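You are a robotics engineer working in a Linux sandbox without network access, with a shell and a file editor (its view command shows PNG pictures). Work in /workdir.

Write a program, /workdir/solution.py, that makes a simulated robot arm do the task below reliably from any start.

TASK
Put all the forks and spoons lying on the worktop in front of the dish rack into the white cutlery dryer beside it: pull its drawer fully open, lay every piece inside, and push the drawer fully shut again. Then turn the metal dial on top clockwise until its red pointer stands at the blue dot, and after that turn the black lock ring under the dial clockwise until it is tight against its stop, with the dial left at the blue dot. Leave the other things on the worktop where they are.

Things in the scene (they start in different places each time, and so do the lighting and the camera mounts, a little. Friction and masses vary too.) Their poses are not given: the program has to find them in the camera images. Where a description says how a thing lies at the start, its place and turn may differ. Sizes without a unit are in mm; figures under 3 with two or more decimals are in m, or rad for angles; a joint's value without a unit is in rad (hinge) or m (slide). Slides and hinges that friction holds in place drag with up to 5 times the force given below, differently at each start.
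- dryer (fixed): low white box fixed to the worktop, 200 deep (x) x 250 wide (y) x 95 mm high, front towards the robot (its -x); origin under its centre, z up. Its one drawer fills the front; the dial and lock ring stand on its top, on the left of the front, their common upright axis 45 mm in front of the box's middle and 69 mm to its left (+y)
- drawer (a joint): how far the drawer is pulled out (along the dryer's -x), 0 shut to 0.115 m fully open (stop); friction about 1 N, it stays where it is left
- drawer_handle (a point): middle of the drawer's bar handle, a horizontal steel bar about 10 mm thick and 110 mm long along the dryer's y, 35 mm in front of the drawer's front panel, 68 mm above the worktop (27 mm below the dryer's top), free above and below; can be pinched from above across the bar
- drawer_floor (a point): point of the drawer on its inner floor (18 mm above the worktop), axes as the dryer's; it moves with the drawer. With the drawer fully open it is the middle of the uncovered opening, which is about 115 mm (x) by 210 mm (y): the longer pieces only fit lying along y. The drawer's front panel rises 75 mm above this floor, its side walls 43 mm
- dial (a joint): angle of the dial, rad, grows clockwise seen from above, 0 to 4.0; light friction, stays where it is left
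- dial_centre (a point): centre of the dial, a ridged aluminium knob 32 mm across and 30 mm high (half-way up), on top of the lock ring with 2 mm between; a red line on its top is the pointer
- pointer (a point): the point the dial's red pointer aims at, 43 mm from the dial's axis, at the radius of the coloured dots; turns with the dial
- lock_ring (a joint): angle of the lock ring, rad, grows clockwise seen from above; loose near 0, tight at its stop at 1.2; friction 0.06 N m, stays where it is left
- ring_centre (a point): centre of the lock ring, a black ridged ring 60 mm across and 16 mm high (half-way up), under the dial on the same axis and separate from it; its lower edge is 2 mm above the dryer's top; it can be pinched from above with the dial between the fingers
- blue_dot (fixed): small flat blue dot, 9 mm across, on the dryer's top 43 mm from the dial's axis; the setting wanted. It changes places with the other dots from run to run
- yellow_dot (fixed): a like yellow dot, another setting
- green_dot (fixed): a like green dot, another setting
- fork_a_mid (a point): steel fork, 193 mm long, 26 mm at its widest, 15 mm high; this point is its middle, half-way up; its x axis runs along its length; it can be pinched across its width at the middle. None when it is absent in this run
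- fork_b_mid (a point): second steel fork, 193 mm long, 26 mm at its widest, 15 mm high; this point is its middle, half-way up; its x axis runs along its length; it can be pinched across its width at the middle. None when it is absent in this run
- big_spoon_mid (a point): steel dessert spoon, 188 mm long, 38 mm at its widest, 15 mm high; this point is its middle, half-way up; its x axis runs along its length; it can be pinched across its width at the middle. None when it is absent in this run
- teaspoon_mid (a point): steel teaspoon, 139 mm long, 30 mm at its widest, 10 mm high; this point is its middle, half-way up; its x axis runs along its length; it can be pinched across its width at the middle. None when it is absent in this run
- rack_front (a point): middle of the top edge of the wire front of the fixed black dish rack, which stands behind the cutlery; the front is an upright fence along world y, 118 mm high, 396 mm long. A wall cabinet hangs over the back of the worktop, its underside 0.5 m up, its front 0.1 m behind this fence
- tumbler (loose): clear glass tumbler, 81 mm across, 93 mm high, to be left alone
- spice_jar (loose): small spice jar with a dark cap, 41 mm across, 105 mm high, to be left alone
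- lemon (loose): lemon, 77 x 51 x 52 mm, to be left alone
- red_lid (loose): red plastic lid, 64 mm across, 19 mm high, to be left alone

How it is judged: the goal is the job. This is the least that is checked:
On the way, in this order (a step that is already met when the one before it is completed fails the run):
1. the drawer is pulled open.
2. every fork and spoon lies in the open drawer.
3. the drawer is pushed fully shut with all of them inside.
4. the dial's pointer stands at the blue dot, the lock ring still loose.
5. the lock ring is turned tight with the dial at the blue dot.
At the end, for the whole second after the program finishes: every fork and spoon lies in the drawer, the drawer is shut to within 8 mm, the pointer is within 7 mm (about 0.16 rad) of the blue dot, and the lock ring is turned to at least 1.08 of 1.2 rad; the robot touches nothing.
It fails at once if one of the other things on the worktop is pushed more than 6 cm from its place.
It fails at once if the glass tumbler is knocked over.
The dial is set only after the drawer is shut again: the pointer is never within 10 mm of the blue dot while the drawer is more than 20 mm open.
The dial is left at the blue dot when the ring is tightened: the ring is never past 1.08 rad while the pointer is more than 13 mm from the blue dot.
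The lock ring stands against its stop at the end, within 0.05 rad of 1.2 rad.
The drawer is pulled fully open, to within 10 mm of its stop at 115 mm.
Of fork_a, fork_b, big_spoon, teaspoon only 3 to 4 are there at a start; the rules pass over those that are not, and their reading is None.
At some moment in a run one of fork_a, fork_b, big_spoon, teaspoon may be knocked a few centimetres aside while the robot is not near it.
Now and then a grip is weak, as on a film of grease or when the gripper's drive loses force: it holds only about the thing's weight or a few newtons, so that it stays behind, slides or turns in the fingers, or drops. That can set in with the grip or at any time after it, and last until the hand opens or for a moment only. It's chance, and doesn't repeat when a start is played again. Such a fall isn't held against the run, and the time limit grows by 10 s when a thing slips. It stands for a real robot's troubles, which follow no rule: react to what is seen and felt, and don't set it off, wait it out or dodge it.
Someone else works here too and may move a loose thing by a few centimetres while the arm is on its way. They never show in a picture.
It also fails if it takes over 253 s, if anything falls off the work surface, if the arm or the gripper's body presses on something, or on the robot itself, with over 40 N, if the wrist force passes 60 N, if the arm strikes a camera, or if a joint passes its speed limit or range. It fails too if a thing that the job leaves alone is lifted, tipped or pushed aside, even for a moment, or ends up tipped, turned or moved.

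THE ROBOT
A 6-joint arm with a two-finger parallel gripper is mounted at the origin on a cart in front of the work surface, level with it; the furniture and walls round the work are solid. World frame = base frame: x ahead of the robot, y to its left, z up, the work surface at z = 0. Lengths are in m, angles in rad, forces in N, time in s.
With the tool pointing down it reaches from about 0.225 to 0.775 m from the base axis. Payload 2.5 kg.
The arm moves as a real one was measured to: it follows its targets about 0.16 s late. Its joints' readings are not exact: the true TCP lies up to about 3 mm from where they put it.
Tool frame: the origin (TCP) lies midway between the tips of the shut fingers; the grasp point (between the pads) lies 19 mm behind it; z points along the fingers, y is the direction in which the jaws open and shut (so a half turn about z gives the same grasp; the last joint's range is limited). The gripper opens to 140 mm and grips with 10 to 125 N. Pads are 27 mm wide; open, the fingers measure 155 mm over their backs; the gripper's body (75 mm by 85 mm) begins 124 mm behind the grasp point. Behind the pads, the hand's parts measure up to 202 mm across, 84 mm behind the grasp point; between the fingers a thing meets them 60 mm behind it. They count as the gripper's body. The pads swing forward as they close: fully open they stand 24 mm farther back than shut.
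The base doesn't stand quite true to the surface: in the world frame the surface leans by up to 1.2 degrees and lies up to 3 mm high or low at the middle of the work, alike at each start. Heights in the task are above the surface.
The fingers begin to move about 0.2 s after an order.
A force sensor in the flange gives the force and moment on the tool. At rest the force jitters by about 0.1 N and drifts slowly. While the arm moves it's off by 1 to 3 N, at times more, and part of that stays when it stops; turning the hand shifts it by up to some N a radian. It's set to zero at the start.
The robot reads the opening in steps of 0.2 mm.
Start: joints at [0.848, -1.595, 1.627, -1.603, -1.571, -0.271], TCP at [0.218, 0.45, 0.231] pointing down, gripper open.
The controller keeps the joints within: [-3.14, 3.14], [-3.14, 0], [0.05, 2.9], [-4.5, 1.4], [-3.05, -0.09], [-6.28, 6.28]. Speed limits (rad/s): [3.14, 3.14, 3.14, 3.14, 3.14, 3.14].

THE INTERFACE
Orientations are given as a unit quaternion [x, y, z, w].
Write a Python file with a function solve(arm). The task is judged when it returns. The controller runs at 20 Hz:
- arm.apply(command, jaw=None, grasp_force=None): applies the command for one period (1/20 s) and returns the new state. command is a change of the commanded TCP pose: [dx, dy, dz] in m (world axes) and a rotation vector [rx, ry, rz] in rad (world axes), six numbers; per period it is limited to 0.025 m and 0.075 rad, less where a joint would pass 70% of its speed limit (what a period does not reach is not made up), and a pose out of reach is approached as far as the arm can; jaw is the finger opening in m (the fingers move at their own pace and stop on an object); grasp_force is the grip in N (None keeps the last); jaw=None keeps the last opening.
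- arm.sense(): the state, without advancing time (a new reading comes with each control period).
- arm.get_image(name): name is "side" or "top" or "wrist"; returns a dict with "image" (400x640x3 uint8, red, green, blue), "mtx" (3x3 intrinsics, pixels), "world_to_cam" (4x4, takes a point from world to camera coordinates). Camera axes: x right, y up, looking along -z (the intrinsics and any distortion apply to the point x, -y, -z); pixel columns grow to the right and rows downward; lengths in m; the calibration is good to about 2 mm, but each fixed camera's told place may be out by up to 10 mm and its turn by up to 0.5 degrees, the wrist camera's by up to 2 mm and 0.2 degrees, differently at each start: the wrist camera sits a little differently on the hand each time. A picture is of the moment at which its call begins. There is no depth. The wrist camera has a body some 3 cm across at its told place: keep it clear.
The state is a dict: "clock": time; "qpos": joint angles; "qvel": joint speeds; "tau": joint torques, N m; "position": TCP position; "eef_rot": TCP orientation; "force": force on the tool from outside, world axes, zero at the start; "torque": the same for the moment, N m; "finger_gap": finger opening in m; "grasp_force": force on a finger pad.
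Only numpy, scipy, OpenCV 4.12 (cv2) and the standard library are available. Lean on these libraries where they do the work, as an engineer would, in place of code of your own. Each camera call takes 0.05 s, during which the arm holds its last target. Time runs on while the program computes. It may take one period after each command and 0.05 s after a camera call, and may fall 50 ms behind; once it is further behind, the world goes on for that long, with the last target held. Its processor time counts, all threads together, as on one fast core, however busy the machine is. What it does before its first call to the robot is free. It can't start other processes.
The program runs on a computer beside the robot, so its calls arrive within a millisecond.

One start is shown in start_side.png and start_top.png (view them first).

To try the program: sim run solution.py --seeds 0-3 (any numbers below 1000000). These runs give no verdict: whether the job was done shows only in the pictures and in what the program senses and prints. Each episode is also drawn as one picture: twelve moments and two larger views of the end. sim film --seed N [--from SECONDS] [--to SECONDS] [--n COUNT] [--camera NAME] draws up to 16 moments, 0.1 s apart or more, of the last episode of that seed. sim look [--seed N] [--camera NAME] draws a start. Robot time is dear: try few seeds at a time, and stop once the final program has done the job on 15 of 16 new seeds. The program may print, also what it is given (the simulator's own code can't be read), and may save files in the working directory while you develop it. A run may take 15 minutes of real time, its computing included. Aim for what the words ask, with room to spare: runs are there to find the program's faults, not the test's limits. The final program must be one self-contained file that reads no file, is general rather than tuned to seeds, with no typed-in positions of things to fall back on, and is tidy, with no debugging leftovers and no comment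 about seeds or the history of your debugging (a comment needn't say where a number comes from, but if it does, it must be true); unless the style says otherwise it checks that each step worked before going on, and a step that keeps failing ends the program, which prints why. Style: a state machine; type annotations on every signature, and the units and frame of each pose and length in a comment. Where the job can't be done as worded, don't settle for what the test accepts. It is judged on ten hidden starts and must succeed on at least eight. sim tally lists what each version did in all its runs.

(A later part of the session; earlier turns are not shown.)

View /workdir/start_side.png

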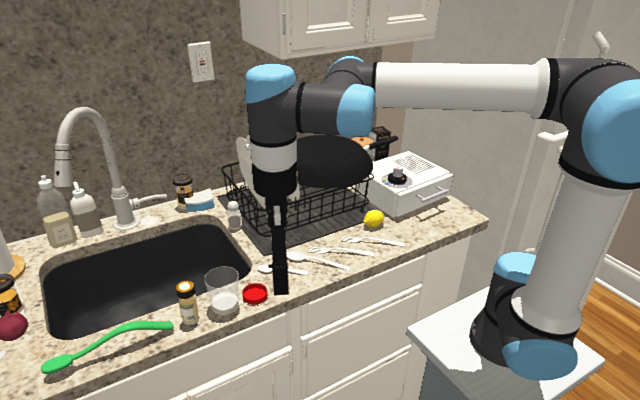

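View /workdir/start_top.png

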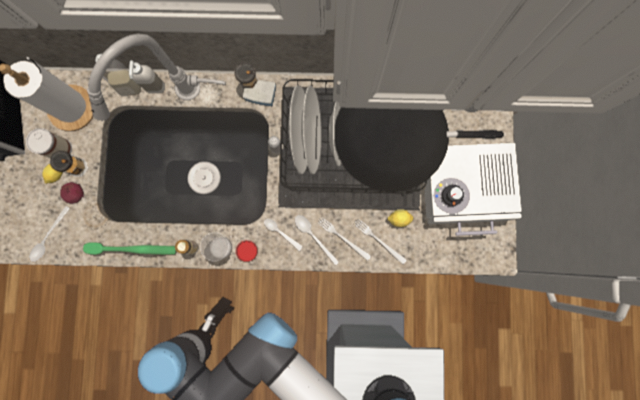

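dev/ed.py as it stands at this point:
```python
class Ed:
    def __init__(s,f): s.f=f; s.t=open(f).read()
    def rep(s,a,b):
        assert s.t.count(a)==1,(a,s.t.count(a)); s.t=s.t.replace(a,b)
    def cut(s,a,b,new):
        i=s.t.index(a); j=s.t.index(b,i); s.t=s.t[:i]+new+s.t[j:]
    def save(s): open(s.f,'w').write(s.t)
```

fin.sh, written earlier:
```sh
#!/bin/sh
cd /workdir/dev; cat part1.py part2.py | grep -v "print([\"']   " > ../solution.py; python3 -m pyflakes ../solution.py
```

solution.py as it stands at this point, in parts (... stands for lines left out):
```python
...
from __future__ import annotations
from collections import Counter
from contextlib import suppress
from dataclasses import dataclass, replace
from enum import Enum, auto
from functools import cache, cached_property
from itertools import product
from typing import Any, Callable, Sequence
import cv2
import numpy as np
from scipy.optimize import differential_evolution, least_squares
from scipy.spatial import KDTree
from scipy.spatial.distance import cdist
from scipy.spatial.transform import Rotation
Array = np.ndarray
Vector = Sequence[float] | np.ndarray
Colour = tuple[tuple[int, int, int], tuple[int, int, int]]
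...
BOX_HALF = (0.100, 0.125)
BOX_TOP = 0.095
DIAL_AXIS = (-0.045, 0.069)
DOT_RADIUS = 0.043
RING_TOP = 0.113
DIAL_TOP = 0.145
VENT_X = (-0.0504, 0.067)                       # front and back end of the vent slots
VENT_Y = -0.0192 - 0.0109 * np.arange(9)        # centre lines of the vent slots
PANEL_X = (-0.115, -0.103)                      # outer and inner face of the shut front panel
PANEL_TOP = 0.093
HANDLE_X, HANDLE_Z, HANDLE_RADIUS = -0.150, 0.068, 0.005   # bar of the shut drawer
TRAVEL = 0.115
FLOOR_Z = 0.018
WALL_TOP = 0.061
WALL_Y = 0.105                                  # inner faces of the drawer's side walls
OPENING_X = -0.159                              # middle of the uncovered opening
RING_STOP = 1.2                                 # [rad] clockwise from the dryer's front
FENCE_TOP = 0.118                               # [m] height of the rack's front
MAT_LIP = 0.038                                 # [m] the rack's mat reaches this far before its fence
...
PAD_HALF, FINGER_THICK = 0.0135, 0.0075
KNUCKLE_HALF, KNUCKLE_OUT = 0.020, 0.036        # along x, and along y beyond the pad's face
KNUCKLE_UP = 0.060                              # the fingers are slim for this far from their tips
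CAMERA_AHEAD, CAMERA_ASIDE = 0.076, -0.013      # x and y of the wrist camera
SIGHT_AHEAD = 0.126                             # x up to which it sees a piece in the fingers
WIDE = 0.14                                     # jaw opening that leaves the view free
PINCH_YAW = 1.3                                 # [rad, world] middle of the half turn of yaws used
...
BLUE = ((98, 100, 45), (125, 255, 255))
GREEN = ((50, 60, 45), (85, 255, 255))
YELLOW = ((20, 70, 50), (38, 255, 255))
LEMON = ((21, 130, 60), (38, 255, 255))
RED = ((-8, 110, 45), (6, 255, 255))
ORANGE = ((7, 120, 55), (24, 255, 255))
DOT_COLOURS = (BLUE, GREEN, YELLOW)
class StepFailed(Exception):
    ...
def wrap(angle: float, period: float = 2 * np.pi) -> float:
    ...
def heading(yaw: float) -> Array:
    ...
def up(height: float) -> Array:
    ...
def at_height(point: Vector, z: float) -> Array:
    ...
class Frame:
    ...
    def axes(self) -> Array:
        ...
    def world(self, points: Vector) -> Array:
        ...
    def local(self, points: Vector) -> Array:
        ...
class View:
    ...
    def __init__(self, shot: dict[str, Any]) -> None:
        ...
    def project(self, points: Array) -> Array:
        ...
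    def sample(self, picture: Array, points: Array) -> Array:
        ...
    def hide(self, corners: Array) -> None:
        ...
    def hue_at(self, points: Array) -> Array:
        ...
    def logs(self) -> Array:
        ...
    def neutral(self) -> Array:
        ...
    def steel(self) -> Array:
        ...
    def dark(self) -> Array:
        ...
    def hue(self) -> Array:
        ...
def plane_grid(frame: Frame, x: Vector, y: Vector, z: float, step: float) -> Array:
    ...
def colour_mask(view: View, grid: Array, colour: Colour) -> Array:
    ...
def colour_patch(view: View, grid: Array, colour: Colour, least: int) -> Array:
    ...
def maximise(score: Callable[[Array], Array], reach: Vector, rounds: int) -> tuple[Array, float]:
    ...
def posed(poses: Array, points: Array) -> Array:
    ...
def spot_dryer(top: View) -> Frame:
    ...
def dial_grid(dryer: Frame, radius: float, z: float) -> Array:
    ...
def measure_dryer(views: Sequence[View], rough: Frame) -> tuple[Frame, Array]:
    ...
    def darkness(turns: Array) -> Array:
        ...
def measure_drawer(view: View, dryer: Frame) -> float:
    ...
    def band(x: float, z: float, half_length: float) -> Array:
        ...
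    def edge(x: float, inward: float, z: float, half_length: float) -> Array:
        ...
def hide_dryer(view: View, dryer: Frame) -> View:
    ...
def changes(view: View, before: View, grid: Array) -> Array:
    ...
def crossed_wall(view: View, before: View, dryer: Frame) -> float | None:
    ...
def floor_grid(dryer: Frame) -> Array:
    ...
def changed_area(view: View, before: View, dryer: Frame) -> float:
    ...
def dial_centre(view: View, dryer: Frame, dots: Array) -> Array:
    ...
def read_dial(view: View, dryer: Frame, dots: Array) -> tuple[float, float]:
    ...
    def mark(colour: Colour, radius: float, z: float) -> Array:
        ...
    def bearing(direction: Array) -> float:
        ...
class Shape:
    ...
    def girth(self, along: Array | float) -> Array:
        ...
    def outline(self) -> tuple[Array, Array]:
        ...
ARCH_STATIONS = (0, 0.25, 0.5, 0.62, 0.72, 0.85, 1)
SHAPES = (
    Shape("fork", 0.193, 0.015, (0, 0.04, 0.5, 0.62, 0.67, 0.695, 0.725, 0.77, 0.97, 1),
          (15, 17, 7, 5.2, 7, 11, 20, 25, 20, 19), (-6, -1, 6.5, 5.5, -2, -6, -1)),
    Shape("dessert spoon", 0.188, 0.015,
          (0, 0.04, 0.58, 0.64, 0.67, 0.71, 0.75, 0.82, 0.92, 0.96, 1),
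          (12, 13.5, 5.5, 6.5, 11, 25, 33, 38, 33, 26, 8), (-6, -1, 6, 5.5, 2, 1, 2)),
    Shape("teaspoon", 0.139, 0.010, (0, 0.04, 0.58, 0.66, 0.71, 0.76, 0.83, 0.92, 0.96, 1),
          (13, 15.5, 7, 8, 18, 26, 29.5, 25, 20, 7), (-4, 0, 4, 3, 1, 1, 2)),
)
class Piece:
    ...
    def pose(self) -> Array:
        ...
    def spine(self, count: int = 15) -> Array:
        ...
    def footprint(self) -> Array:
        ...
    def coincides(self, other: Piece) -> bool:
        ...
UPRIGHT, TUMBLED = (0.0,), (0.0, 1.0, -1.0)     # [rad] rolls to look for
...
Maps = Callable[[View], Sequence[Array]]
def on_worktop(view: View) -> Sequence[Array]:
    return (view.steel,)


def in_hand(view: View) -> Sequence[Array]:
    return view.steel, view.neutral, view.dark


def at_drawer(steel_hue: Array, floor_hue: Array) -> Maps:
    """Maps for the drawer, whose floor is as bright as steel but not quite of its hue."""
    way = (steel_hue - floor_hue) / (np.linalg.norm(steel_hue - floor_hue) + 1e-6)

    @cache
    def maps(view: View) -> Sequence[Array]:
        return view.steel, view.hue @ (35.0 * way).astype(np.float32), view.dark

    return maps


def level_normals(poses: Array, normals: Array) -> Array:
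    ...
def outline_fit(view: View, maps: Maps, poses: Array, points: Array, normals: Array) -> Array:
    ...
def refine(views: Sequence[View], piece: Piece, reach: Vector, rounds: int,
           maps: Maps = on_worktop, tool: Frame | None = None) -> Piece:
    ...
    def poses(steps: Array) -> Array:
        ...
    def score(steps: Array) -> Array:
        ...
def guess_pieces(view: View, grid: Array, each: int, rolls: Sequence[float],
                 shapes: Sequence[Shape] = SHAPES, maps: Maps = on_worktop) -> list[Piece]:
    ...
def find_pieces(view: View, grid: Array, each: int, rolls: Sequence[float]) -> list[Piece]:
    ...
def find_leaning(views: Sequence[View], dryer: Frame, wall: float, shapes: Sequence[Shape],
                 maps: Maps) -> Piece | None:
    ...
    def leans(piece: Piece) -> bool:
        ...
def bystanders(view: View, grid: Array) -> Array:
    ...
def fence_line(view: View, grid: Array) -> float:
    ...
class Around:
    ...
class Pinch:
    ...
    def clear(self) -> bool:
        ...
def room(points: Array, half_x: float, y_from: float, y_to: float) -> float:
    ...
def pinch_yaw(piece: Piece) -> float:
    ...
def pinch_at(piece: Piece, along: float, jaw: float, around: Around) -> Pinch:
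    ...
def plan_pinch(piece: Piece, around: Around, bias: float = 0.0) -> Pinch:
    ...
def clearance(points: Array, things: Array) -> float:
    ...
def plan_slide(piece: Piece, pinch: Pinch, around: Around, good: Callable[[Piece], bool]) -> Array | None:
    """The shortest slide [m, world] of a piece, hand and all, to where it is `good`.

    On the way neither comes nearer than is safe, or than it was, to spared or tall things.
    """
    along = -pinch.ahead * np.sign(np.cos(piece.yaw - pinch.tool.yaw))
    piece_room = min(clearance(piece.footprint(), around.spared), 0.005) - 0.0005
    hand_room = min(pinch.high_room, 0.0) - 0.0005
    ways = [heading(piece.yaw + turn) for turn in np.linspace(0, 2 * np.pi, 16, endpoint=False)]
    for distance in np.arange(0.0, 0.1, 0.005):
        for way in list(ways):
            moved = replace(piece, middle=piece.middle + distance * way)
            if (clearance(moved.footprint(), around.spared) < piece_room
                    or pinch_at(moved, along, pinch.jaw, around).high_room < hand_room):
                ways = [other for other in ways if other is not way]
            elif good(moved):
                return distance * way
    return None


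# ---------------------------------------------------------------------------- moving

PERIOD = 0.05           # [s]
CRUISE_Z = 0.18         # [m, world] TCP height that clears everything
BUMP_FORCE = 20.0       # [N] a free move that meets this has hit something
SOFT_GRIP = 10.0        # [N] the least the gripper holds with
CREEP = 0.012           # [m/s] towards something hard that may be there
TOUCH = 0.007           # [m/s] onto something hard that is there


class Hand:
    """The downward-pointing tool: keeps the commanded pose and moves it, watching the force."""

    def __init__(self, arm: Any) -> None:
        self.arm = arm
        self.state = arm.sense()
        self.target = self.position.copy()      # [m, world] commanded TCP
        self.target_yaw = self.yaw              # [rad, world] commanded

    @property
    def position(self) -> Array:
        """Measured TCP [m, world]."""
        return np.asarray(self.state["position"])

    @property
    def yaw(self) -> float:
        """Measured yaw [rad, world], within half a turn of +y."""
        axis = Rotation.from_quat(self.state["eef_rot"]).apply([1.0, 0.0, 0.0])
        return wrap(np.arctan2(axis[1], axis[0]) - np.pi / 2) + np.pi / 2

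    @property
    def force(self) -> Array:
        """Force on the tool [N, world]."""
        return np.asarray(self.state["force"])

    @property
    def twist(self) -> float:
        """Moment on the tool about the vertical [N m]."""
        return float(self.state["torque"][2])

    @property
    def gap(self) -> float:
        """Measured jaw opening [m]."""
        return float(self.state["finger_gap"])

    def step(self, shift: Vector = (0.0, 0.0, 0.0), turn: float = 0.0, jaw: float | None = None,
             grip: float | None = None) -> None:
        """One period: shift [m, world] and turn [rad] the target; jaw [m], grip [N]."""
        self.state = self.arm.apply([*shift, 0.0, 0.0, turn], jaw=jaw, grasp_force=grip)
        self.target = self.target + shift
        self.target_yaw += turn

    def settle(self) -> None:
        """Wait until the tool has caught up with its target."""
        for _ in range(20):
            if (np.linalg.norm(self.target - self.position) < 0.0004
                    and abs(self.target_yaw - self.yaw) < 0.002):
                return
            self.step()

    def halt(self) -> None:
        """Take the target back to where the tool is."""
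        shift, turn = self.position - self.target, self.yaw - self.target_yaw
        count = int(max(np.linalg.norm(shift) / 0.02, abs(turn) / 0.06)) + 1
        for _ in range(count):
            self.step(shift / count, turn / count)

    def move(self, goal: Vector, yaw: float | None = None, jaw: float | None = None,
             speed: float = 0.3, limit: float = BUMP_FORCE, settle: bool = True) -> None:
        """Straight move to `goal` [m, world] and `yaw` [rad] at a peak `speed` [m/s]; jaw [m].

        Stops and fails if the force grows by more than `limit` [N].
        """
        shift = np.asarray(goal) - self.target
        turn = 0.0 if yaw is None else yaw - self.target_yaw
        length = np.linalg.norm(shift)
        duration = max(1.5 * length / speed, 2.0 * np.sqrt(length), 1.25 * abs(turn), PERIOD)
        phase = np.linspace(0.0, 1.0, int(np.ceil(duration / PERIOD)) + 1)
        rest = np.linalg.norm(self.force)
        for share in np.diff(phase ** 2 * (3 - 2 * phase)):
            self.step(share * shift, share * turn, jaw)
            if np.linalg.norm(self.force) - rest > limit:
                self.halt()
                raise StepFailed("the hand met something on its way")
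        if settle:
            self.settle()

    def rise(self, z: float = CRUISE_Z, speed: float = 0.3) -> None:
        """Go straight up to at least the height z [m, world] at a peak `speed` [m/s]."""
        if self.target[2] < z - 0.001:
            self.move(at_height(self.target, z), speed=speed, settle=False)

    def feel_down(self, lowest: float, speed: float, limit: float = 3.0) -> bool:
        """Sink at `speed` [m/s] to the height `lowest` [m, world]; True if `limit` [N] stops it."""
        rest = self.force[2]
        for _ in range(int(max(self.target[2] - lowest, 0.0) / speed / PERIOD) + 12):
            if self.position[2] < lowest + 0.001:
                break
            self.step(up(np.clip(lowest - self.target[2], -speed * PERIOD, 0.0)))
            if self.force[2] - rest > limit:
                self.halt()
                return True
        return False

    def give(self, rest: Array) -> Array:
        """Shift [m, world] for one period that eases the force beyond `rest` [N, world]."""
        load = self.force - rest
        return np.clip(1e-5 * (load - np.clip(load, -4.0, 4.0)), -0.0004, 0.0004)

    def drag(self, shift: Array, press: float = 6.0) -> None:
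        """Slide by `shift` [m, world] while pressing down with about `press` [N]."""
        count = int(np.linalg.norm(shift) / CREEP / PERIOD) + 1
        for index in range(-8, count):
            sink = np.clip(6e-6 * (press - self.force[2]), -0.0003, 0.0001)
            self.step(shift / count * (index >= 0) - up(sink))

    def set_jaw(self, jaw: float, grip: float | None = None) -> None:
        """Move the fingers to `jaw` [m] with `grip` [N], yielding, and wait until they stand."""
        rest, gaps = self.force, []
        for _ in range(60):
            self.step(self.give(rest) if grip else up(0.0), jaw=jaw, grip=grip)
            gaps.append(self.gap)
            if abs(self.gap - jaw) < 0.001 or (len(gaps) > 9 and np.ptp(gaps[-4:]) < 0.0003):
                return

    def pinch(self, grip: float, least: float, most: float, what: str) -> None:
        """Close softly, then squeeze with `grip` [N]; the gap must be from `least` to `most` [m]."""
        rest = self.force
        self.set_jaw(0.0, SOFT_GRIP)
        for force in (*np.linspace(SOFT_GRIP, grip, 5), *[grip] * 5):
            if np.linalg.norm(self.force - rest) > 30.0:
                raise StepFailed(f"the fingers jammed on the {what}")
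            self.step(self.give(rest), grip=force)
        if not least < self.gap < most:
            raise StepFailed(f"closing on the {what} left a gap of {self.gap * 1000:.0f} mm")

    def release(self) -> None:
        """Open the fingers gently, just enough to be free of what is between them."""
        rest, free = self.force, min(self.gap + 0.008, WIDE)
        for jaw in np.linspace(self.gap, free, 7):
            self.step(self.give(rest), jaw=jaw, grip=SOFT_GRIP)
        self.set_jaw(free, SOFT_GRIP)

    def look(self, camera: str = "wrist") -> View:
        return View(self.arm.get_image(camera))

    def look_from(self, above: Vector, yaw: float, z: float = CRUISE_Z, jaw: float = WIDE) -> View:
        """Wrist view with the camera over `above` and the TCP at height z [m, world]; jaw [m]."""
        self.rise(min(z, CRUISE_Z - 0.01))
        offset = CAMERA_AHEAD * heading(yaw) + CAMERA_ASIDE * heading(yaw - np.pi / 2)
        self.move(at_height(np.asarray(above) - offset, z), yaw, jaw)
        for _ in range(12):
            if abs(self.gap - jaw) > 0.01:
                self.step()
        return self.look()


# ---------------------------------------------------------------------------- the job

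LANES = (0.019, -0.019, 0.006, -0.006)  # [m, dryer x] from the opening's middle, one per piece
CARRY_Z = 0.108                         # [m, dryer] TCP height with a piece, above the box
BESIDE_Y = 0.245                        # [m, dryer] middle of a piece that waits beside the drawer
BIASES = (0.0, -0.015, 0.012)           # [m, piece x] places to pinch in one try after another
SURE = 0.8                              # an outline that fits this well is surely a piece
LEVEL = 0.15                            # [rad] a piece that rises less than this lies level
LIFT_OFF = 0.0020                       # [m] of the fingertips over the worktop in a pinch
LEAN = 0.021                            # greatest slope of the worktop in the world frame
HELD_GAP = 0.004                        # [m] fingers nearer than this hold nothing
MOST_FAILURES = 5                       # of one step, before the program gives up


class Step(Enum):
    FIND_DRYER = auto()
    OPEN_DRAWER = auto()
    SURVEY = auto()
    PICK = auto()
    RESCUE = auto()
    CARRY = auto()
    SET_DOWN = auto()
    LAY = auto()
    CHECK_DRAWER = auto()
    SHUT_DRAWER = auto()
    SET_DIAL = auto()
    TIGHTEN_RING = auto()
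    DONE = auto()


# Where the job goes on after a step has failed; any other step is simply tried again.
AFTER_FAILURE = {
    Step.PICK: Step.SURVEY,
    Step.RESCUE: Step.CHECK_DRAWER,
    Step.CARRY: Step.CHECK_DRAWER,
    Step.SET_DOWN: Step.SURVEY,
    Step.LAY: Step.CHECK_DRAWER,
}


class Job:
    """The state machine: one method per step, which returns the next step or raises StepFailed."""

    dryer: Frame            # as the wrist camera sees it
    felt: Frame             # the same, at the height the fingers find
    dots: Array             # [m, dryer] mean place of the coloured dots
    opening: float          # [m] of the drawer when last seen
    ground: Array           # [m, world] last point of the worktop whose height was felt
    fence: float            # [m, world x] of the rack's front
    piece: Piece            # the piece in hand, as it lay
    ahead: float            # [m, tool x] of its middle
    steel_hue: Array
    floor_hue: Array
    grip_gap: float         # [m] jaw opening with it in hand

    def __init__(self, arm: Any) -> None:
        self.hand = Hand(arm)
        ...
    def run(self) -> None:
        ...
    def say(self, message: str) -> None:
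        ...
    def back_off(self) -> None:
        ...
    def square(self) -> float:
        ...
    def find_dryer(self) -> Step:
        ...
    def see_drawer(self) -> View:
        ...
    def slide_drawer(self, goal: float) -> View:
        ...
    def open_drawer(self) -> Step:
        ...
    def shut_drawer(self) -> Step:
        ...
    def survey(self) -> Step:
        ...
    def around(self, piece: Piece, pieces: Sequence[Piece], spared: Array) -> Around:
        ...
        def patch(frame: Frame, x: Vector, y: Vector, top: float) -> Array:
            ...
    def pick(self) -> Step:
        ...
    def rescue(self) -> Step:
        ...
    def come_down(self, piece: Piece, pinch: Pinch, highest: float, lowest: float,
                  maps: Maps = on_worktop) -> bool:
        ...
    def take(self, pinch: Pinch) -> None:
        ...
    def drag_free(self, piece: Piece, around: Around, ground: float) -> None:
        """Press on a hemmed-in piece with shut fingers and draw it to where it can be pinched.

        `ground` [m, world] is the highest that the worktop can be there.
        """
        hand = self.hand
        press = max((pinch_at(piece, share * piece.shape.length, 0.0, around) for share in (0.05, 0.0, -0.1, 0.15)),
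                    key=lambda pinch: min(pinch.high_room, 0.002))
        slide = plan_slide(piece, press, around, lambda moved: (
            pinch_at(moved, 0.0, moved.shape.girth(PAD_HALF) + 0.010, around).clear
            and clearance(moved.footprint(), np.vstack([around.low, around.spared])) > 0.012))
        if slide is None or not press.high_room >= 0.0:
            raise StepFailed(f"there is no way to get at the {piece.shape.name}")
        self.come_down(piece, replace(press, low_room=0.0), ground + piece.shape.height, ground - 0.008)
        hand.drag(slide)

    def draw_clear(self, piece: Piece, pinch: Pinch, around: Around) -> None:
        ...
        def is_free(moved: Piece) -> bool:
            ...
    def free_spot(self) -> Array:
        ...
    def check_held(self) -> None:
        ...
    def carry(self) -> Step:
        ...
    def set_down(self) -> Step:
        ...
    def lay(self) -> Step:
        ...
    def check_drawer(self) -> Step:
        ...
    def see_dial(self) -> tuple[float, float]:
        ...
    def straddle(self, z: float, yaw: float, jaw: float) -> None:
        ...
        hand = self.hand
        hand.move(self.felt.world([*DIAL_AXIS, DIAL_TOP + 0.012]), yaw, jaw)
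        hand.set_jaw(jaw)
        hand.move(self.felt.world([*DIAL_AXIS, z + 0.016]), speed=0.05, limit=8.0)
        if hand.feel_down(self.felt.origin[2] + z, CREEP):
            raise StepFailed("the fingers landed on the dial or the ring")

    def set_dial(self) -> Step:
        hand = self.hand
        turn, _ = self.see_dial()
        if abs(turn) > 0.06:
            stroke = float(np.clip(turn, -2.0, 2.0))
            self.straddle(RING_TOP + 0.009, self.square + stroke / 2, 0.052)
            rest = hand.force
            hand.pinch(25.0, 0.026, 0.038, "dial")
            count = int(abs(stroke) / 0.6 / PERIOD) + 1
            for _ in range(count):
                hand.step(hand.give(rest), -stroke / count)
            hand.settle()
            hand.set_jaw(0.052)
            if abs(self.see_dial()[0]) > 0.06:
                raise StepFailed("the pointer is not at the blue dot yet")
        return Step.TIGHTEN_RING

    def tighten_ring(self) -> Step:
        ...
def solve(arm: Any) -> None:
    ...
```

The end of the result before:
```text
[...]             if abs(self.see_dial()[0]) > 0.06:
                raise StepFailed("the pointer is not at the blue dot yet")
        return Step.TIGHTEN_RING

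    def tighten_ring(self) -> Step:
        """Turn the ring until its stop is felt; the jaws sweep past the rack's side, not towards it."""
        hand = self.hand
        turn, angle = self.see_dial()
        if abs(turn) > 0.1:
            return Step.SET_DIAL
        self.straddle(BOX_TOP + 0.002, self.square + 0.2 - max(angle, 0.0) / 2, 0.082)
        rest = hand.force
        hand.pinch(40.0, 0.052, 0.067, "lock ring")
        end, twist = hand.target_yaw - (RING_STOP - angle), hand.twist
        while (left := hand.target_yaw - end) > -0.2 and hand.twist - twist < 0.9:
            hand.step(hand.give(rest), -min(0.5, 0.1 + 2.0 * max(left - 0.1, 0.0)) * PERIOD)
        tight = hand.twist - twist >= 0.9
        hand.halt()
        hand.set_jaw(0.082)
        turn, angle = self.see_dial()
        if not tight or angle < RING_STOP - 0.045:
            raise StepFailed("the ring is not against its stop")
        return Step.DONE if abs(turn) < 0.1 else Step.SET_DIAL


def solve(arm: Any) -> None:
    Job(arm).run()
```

```bash
cd /workdir/dev; python3 - <<'E'
from ed import Ed
e=Ed('part2.py')
e.rep('''        press = max((pinch_at(piece, share * piece.shape.length, 0.0, around) for share in (0.05, 0.0, -0.1, 0.15)),
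                    key=lambda pinch: min(pinch.high_room, 0.002))''','''        presses = [pinch_at(piece, share * piece.shape.length, 0.0, around)
                   for share in (0.05, 0.0, -0.1, 0.15)]
        press = max(presses, key=lambda pinch: min(pinch.high_room, 0.002))''')
e.rep("slide is None or not press.high_room >= 0.0","slide is None or press.high_room < 0.0")
e.rep("    steel_hue: Array\n    floor_hue: Array\n    grip_gap: float         # [m] jaw opening with it in hand\n","    grip_gap: float         # [m] jaw opening with it in hand\n    steel_hue: Array        # of the cutlery in this light\n    floor_hue: Array        # of the empty drawer's floor\n")
e.rep("    def set_dial(self) -> Step:\n",'    def set_dial(self) -> Step:\n        """Turn the dial by the angle seen between its pointer and the blue dot, and look again."""\n')
e.save()
E
./fin.sh; cd ..; awk 'length>110{print FILENAME": "FNR": "length}' solution.py; grep -n "print(" solution.py; sim run solution.py --seeds 100-103
```

```text
440:    def footprint(self) -> Array:
685:    piece_room = min(clearance(piece.footprint(), around.spared), 0.005) - 0.0005
691:            if (clearance(moved.footprint(), around.spared) < piece_room
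945:        print(f"{self.hand.state['clock']:6.1f} s  {message}")
1061:            np.vstack([wall, *(other.footprint() for other in pieces if not other.coincides(piece))]),
1162:            and clearance(moved.footprint(), np.vstack([around.low, around.spared])) > 0.012))
1171:            x, y, _ = self.dryer.local(moved.footprint()).T
1173:            return not under_drawer.any() and clearance(moved.footprint(), around.spared) > 0.005
1183:        things = np.vstack([self.spared, *(piece.footprint() for piece in self.lying)])
seed 100: ran (115.23 s, 3.43 s of it while the program computed)
  peaks (forces smoothed over 0.04 s; joint_speed as a share of its limit): {'wrist_N': 21.87, 'joint_speed': 0.57}; upsets: ['teaspoon knocked at 7.3 s']
  printed:
       9.2 s  dryer at [ 0.654 -0.241 -0.007], yaw -0.108
      18.6 s  drawer 114 mm out
      20.9 s  on the worktop: teaspoon, fork, fork
      38.1 s  1 of 3 pieces lie in the drawer
      60.2 s  2 of 3 pieces lie in the drawer
      79.0 s  3 of 3 pieces lie in the drawer
      81.4 s  on the worktop: nothing
      92.7 s  drawer -1 mm out
      93.8 s  pointer 0.92 rad before the blue dot, ring at 0.04 rad
     102.4 s  pointer -0.00 rad before the blue dot, ring at 0.03 rad
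     102.5 s  pointer 0.00 rad before the blue dot, ring at 0.03 rad
     113.9 s  pointer 0.01 rad before the blue dot, ring at 1.21 rad
     113.9 s  done: 3 pieces in the shut drawer, dial at blue, ring tight
seed 101: ran (132.3 s, 4.25 s of it while the program computed)
  peaks (forces smoothed over 0.04 s; joint_speed as a share of its limit): {'wrist_N': 20.49, 'joint_speed': 0.58}; upsets: ['fork_a knocked at 30.9 s']
  printed:
       9.2 s  dryer at [ 0.615 -0.242 -0.007], yaw 0.009
      18.6 s  drawer 114 mm out
      21.0 s  on the worktop: dessert spoon, fork, teaspoon, fork
      38.4 s  1 of 4 pieces lie in the drawer
      56.5 s  2 of 4 pieces lie in the drawer
      75.6 s  3 of 4 pieces lie in the drawer
      94.5 s  4 of 4 pieces lie in the drawer
      96.9 s  on the worktop: nothing
     108.3 s  drawer -0 mm out
     109.4 s  pointer 1.49 rad before the blue dot, ring at 0.13 rad
     119.7 s  pointer 0.00 rad before the blue dot, ring at 0.13 rad
     119.8 s  pointer 0.01 rad before the blue dot, ring at 0.13 rad
     130.9 s  pointer 0.00 rad before the blue dot, ring at 1.21 rad
     130.9 s  done: 4 pieces in the shut drawer, dial at blue, ring tight
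seed 102: ran (111.16 s, 3.46 s of it while the program computed)
  peaks (forces smoothed over 0.04 s; joint_speed as a share of its limit): {'wrist_N': 20.12, 'joint_speed': 0.56}; upsets: ['fork_a was moved 26 mm at 2.0 s', 'fork_b knocked at 9.7 s']
  printed:
       8.9 s  dryer at [ 0.643 -0.239 -0.007], yaw -0.047
      18.2 s  drawer 114 mm out
      20.6 s  on the worktop: teaspoon, fork, fork
      37.9 s  1 of 3 pieces lie in the drawer
      55.6 s  2 of 3 pieces lie in the drawer
      74.9 s  3 of 3 pieces lie in the drawer
      77.3 s  on the worktop: nothing
      88.7 s  drawer -0 mm out
      89.8 s  pointer 0.97 rad before the blue dot, ring at 0.17 rad
      98.6 s  pointer -0.00 rad before the blue dot, ring at 0.17 rad
      98.7 s  pointer -0.02 rad before the blue dot, ring at 0.17 rad
     109.8 s  pointer -0.01 rad before the blue dot, ring at 1.21 rad
     109.8 s  done: 3 pieces in the shut drawer, dial at blue, ring tight
seed 103: ran (113.83 s, 3.83 s of it while the program computed)
  peaks (forces smoothed over 0.04 s; joint_speed as a share of its limit): {'wrist_N': 19.09, 'joint_speed': 0.57}; upsets: ['big_spoon knocked at 21.0 s', 'fork_b was moved 18 mm at 25.2 s']
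  printed:
       9.2 s  dryer at [ 0.635 -0.25  -0.007], yaw 0.061
      18.6 s  drawer 114 mm out
      21.0 s  on the worktop: dessert spoon, teaspoon, fork
      39.0 s  1 of 3 pieces lie in the drawer
      57.9 s  2 of 3 pieces lie in the drawer
      78.3 s  3 of 3 pieces lie in the drawer
      80.7 s  on the worktop: nothing
      92.0 s  drawer -0 mm out
      93.1 s  pointer 0.71 rad before the blue dot, ring at 0.17 rad
     101.3 s  pointer -0.01 rad before the blue dot, ring at 0.17 rad
     101.4 s  pointer 0.00 rad before the blue dot, ring at 0.17 rad
     112.5 s  pointer -0.00 rad before the blue dot, ring at 1.21 rad
     112.5 s  done: 3 pieces in the shut drawer, dial at blue, ring tight
seed 100 drawn, picture: /workdir/pics/film_26_100.png
seed 101 drawn, picture: /workdir/pics/film_26_101.png
seed 102 drawn, picture: /workdir/pics/film_26_102.png
seed 103 drawn, picture: /workdir/pics/film_26_103.png
4 run
```

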